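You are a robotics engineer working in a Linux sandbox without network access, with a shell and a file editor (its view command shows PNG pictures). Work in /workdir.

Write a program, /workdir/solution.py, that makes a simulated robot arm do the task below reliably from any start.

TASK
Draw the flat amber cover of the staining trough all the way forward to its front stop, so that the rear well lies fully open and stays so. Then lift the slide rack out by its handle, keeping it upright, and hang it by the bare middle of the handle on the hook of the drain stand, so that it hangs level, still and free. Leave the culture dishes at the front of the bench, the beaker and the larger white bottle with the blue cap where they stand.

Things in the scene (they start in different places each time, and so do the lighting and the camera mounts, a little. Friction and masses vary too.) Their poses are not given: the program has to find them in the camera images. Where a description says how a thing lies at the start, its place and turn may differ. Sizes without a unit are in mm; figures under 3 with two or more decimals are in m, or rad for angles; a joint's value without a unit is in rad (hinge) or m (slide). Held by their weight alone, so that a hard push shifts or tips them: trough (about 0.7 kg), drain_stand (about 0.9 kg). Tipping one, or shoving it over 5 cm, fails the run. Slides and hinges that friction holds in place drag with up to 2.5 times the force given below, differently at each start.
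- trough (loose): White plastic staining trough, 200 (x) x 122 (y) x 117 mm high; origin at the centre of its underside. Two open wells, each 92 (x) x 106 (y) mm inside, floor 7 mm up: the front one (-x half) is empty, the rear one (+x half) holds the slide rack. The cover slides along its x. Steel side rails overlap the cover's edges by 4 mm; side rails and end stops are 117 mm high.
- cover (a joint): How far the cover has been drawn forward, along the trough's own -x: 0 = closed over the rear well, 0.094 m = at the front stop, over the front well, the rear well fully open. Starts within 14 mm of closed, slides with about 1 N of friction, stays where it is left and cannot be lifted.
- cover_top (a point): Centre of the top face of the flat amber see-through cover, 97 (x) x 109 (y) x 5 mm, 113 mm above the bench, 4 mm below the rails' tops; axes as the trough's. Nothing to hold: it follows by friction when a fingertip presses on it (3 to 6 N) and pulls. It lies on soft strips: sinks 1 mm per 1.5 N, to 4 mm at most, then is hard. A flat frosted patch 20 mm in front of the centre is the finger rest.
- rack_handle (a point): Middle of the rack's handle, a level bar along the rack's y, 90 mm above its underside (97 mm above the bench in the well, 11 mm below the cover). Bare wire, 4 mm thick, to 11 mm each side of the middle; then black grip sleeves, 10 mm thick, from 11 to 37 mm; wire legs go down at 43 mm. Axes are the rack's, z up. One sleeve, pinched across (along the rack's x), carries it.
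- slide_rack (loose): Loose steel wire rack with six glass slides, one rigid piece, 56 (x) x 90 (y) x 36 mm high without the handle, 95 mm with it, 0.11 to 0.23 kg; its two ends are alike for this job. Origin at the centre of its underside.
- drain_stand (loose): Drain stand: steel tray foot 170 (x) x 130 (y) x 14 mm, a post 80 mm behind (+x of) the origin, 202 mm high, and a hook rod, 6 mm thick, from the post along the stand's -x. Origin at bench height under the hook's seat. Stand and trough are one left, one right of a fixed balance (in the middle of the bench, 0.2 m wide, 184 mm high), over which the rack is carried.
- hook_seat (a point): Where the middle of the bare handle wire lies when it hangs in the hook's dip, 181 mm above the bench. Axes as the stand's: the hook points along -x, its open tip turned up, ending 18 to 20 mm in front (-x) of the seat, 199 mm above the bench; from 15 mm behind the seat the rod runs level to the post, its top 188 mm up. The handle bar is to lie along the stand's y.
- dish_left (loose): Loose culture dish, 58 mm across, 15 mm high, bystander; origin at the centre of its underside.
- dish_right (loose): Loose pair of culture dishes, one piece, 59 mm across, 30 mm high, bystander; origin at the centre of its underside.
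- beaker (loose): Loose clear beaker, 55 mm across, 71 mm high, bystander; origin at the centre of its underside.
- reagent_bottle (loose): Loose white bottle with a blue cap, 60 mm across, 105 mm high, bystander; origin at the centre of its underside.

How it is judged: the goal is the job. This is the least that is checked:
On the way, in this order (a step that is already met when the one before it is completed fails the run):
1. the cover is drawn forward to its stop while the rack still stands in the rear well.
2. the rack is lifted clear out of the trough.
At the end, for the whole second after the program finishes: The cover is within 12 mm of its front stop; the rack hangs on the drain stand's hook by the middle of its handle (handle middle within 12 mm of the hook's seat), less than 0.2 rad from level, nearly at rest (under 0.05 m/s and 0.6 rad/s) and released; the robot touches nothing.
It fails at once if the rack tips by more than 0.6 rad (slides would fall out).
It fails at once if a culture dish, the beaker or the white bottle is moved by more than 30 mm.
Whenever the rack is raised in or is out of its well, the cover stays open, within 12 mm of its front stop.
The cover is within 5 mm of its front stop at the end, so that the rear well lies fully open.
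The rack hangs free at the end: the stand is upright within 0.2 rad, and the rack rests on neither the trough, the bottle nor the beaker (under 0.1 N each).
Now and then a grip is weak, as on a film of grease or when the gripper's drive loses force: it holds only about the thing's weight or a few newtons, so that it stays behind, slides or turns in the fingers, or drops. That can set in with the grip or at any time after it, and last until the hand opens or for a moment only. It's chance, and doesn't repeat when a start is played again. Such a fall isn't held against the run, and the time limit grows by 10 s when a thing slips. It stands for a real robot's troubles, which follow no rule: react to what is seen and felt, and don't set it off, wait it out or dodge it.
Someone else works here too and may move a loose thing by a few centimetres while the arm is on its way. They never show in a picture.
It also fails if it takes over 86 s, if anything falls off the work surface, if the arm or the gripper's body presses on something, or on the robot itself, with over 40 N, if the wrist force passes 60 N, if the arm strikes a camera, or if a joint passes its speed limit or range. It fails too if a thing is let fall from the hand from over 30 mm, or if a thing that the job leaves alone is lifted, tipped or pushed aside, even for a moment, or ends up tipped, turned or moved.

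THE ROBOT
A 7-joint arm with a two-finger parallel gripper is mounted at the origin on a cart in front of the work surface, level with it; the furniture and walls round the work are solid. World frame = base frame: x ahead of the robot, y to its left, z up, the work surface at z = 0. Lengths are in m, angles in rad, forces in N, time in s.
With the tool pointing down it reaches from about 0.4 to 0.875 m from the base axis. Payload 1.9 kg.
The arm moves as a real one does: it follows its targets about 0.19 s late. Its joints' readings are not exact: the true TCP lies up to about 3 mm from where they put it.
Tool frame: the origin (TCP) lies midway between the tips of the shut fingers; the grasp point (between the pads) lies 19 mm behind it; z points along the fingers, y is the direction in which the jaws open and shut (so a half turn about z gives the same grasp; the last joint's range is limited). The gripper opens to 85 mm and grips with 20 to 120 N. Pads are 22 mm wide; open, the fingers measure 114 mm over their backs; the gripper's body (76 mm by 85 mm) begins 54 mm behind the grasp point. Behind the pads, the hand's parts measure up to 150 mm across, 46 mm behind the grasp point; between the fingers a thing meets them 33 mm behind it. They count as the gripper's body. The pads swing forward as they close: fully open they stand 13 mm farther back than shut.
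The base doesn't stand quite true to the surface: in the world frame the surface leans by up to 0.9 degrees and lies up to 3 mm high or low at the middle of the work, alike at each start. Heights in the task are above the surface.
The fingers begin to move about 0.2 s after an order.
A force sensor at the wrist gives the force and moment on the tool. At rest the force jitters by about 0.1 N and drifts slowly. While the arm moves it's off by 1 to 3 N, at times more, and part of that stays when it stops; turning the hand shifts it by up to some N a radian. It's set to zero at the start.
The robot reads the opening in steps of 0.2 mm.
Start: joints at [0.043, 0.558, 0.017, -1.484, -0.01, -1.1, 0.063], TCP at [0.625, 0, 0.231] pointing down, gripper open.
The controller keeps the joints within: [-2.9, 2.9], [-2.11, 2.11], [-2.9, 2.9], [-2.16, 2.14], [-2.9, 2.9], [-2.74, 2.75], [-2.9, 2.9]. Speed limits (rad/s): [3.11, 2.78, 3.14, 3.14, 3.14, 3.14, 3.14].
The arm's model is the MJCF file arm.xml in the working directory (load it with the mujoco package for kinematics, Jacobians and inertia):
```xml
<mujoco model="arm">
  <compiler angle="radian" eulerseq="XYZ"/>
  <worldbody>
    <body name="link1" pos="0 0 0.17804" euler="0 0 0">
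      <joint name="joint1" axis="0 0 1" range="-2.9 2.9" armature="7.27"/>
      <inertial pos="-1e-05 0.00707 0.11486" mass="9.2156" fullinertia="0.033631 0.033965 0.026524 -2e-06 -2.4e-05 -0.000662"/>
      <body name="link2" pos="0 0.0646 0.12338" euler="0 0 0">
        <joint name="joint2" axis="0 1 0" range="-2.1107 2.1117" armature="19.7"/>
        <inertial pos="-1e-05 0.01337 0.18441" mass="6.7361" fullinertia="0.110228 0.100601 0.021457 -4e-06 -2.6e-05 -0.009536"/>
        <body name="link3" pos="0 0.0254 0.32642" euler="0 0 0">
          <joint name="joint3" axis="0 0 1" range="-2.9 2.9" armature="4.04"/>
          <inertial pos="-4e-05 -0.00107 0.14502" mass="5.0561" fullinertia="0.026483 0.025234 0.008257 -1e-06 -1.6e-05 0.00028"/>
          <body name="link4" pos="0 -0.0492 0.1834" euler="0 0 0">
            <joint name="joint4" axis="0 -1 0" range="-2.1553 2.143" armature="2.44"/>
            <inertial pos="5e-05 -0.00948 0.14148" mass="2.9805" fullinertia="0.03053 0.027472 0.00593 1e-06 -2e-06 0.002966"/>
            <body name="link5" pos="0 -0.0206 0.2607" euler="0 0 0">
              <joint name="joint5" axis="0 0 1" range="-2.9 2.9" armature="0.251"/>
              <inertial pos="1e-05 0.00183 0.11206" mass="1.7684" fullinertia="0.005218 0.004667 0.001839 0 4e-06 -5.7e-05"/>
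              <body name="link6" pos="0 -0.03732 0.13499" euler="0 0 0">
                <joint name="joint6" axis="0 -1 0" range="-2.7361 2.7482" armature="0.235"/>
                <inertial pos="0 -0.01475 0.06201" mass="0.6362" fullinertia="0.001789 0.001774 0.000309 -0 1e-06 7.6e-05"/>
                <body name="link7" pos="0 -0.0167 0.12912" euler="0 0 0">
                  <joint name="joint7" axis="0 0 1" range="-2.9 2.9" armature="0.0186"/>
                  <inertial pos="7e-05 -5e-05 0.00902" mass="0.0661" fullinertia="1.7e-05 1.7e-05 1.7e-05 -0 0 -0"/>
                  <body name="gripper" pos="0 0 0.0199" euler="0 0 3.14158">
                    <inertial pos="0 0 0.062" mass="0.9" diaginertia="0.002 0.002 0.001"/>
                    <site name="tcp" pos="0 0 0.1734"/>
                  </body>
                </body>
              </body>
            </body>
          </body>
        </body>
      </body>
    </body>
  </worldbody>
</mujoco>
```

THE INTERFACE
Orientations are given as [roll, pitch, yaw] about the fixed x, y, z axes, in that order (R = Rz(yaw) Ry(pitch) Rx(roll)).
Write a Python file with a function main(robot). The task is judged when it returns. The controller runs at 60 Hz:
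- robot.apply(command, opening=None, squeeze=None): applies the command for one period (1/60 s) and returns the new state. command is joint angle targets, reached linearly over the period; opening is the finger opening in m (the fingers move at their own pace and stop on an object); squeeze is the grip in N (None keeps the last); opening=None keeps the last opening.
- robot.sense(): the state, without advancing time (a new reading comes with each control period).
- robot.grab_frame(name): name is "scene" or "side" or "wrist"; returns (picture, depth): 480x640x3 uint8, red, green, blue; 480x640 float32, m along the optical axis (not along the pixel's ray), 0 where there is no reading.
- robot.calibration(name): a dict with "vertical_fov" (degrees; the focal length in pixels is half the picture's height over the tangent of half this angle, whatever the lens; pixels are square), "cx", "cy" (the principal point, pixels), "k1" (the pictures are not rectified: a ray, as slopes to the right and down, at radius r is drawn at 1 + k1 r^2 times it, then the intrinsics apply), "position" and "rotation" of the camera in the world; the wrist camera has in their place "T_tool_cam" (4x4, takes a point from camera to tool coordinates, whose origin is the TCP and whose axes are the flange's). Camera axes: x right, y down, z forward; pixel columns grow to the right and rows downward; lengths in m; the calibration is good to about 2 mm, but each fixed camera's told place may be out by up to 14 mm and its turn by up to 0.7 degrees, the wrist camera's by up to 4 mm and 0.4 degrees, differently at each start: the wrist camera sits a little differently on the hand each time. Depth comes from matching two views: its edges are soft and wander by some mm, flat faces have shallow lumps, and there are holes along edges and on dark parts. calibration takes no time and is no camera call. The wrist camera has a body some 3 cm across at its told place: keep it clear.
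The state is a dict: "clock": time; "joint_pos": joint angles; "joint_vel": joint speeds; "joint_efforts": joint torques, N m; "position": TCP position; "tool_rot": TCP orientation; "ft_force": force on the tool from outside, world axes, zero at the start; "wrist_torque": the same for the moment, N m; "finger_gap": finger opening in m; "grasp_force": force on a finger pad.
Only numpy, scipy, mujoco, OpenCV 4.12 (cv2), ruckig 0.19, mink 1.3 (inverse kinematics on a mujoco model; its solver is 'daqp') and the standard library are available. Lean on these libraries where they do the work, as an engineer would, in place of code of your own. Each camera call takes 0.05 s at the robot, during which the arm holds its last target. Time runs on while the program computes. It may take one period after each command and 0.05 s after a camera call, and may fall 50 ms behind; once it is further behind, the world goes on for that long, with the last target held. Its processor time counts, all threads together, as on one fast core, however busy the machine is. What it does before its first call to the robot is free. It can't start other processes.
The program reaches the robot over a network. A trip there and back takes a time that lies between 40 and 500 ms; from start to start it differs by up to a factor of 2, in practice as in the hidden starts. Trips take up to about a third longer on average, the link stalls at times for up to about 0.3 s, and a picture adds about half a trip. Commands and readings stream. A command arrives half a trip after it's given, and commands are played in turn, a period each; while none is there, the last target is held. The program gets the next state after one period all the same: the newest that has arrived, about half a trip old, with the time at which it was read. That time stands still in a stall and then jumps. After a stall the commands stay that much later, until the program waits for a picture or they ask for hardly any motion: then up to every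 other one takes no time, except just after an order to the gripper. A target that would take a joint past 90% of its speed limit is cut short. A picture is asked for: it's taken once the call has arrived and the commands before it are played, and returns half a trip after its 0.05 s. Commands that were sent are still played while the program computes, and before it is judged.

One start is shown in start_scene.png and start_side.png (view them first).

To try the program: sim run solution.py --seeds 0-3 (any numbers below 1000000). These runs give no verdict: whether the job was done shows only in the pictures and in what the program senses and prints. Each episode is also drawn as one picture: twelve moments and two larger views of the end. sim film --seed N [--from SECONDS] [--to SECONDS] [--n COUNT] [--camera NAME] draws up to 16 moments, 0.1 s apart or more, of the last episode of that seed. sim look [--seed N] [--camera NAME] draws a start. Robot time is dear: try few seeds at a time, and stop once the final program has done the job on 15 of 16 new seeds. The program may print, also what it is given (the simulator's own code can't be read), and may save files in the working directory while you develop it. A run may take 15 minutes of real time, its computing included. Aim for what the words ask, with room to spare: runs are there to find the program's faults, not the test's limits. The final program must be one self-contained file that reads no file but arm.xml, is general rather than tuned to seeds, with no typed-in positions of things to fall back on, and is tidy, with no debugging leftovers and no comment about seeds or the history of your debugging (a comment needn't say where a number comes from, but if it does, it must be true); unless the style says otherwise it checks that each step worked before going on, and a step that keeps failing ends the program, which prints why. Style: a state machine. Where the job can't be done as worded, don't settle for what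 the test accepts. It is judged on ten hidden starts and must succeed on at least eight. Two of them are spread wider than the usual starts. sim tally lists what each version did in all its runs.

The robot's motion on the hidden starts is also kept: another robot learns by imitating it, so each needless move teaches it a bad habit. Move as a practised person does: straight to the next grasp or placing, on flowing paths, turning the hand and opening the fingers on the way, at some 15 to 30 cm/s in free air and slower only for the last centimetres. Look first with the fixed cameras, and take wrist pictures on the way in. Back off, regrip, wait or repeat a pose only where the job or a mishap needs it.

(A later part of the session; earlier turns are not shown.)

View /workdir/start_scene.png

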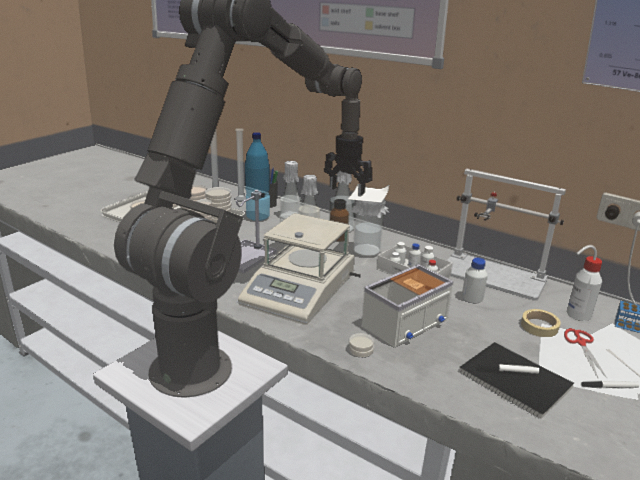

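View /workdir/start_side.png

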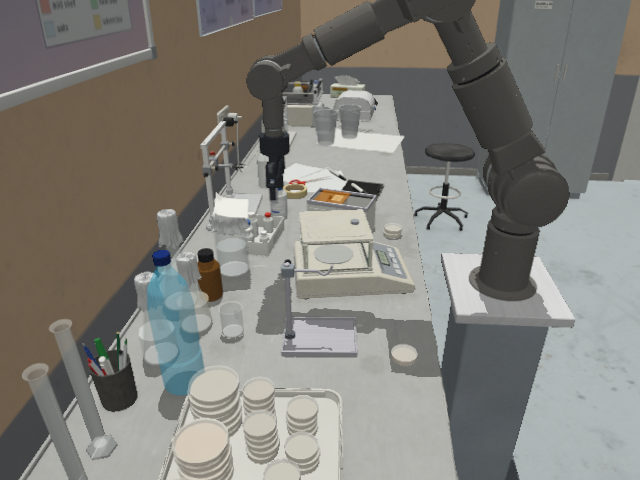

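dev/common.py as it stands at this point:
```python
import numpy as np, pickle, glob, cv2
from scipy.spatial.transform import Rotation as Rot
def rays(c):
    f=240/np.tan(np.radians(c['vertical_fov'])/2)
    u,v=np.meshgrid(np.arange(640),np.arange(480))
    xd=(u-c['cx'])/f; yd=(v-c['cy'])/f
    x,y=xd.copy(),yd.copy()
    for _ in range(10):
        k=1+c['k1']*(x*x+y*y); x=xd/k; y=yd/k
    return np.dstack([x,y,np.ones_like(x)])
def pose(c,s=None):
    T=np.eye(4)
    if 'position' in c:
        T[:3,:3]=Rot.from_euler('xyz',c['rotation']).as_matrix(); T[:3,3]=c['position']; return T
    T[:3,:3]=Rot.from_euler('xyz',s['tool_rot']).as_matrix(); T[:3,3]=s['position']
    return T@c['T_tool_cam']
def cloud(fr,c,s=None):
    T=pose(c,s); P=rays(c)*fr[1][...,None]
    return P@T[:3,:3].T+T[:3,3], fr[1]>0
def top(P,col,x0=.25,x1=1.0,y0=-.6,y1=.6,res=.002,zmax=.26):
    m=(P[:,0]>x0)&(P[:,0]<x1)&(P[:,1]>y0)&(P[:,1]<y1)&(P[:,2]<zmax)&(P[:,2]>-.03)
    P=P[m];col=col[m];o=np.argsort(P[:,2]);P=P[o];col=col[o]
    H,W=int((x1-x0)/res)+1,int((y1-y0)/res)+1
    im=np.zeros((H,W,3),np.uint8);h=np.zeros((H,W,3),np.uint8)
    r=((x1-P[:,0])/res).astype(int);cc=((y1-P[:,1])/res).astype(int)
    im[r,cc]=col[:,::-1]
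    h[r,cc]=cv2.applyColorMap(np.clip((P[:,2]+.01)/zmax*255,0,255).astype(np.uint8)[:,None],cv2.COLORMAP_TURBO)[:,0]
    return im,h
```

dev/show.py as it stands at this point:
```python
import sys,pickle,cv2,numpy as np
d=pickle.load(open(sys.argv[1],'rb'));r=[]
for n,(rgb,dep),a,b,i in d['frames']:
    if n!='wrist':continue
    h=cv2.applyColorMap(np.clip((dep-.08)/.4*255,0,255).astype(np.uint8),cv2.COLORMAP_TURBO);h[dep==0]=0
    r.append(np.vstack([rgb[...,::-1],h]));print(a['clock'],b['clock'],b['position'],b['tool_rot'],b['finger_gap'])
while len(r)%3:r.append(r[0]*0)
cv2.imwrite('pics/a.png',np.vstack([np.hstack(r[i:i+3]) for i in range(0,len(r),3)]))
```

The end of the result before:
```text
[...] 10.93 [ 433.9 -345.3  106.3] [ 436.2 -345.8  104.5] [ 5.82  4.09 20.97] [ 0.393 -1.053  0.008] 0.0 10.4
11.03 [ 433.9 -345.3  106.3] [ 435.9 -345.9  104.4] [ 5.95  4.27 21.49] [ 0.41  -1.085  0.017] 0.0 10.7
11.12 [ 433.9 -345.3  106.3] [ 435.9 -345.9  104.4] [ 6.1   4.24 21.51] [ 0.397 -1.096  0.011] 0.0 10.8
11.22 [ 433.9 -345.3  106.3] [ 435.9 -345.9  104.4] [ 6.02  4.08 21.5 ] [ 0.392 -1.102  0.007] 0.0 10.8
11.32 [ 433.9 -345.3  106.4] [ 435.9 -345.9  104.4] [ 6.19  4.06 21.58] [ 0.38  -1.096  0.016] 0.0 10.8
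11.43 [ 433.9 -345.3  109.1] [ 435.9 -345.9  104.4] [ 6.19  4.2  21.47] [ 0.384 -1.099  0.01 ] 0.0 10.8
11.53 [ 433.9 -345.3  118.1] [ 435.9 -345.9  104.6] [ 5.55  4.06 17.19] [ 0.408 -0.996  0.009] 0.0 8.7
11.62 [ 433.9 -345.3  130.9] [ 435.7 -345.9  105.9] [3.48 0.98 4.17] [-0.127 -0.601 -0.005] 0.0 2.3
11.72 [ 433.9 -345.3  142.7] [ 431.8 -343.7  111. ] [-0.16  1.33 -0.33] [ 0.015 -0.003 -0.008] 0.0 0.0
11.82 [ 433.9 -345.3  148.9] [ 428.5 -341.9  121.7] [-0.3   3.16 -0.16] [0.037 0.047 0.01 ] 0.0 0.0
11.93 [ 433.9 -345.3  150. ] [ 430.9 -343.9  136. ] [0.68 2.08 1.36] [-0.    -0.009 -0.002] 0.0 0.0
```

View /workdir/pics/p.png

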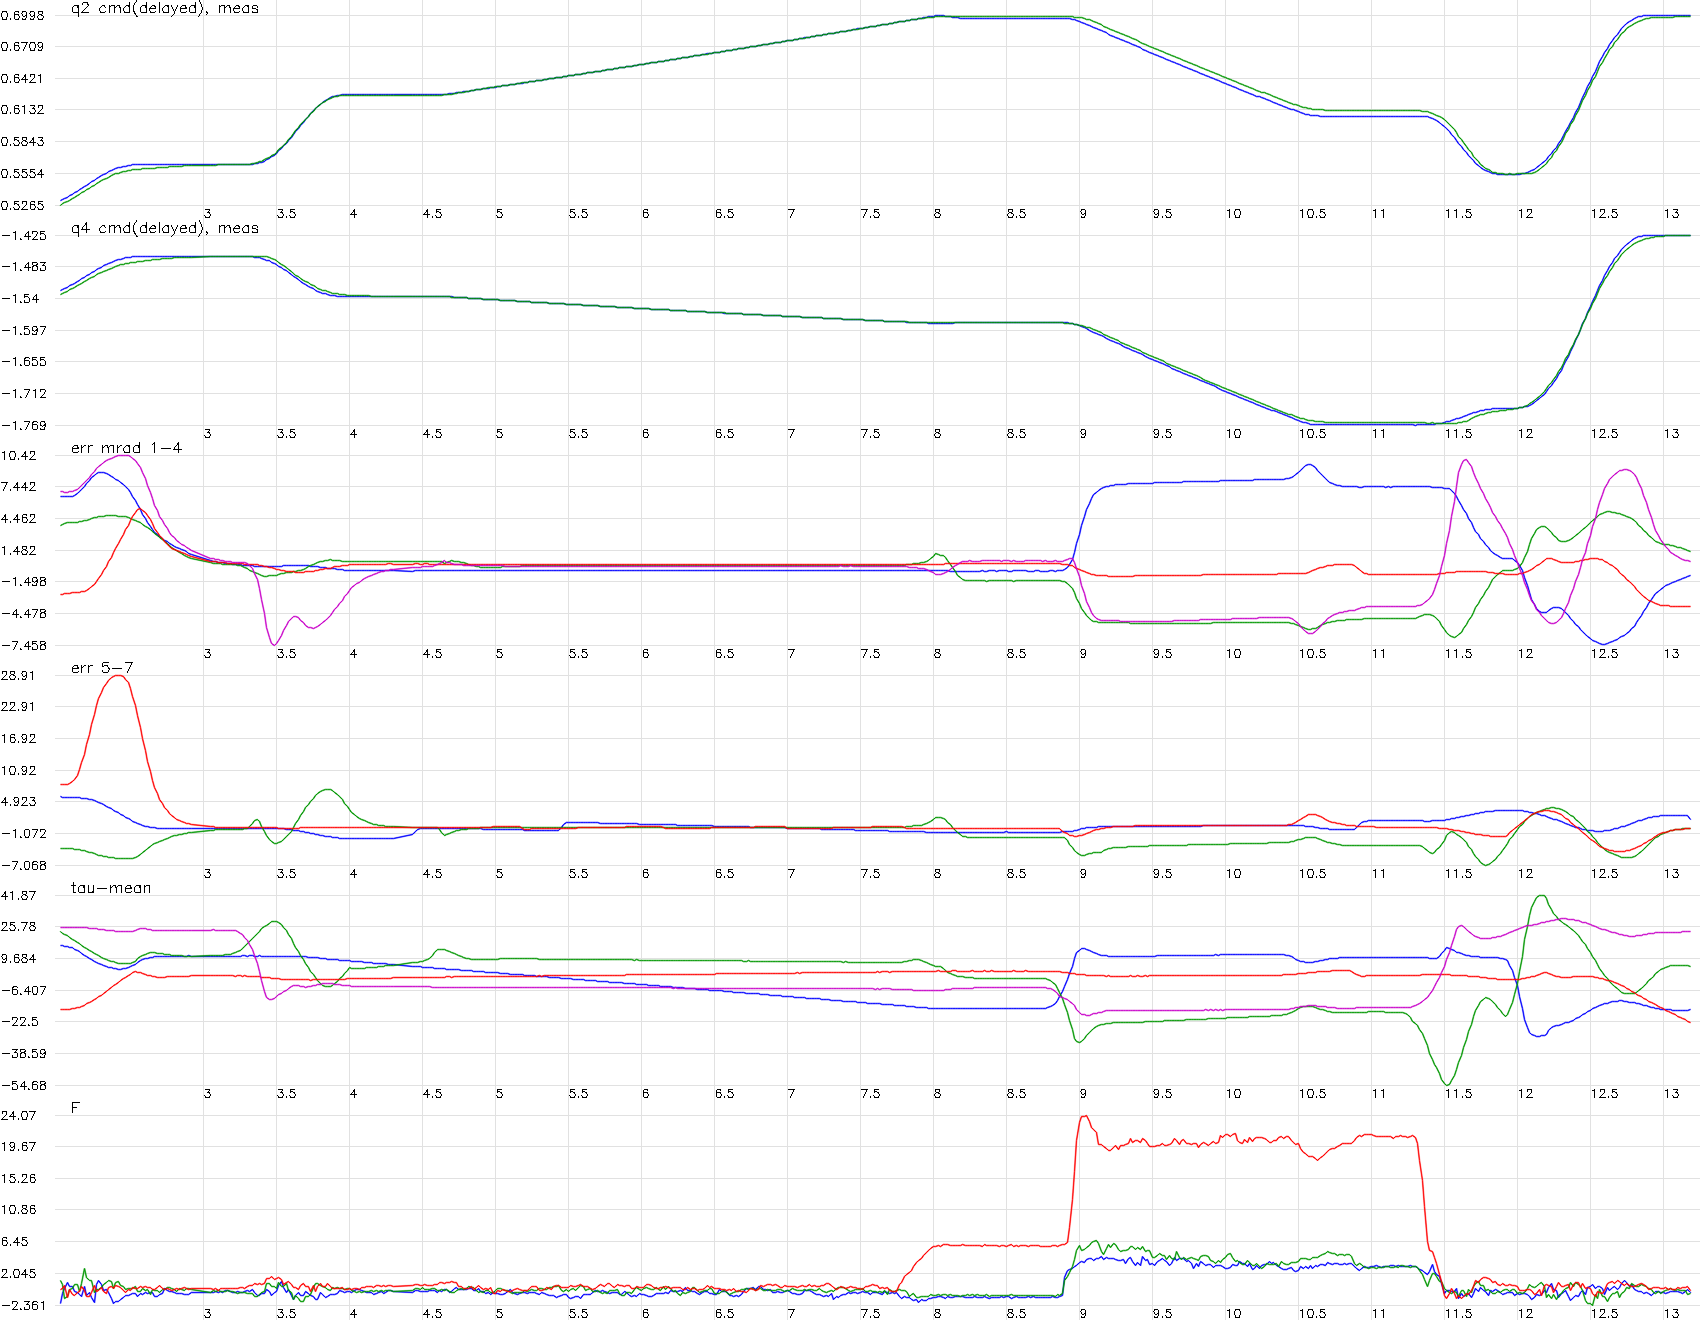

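```bash
cd /workdir; cat > dev/g.py <<'E'
from common import *
np.set_printoptions(precision=1,suppress=True,linewidth=200)
def scat(A,B,c,a0,b0,span=120,px=480):
    im=np.full((px,px,3),255,np.uint8)
    for k in range(-span//2,span//2+1,10):
        u=int((k/span+.5)*px);g=(120,)*3 if k==0 else (220,)*3;cv2.line(im,(u,0),(u,px),g);cv2.line(im,(0,u),(px,u),g)
    u=(((A*1e3-a0)/span+.5)*px).astype(int);v=((.5-(B*1e3-b0)/span)*px).astype(int);k=(u>=0)&(u<px)&(v>=0)&(v<px)
    im[v[k],u[k]]=c[k][:,::-1]//2;cv2.putText(im,'%.0f %.0f'%(a0,b0),(5,15),0,.5,(0,0,255));return im
if __name__=='__main__':
  rows=[]
  for f in('data/run_223050886.pkl','data/run_223050109.pkl'):
    d=pickle.load(open(f,'rb'));c=d['cal']['wrist'];F=[x for x in d['frames'] if x[0]=='wrist'];r=[];r2=[]
    T=c['T_tool_cam']
    n,fr,a,b,i=F[1];P=(rays(c)*fr[1][...,None])@T[:3,:3].T+T[:3,3];m=(fr[1]>0)&(P[...,2]<.01)&(abs(P[...,1])<.02);Q=P[m];col=fr[0][m]
    r+=[scat(Q[:,1],-Q[:,2],col,0,15,60),scat(Q[:,0],-Q[:,2],col,0,15,60)]
    n,fr,a,b,i=F[2];W,m=cloud(fr,c,b);R=Rot.from_euler('xyz',b['tool_rot']).as_matrix();P=(W-b['position'])@R
    m&=(abs(P[...,1])<.03)&(W[...,2]>.07)&(W[...,2]<.125);Q=P[m];col=fr[0][m]
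    r+=[scat(Q[:,0],Q[:,1],col,25,0,140),scat(Q[:,0],W[m][:,2],col,25,97,140)]
    for k in(3,4):
        n,fr,a,b,i=F[k];W,m=cloud(fr,c,b);R=Rot.from_euler('xyz',b['tool_rot']).as_matrix();P=(W-b['position'])@R
        m&=(W[...,2]>.15)&(W[...,2]<.215)&(P[...,0]>0);Q=P[m];col=fr[0][m];s=np.sign(np.median(Q[:,1]))
        r2+=[scat(Q[:,1]*s,Q[:,0],col,95,25,140),scat(Q[:,1]*s,W[m][:,2],col,95,181,140)]
    rows+=[np.hstack(r),np.hstack(r2)]
    for k in(0,1,2):
        n,fr,a,b,i=F[k];W,m=cloud(fr,c,b);h=cv2.inRange(cv2.cvtColor(fr[0],cv2.COLOR_RGB2HSV),(6,110,45),(22,255,255))>0
        print(np.median(W[m&h&(W[...,2]>.1),2])*1e3,np.median(W[m&(abs(W[...,2])<.01),2])*1e3)
  cv2.imwrite('pics/a.png',np.vstack(rows))
E
python dev/g.py
```

View /workdir/pics/a.png

```text
110.04280263746324 -1.6254553766631707
109.96602967264984 -1.6740338110415864
109.64286089087463 -1.816883202277575
113.5213371456612 1.810989063697005
113.41561918090926 1.7305918410247534
113.7292133287742 1.8715821466794846
```

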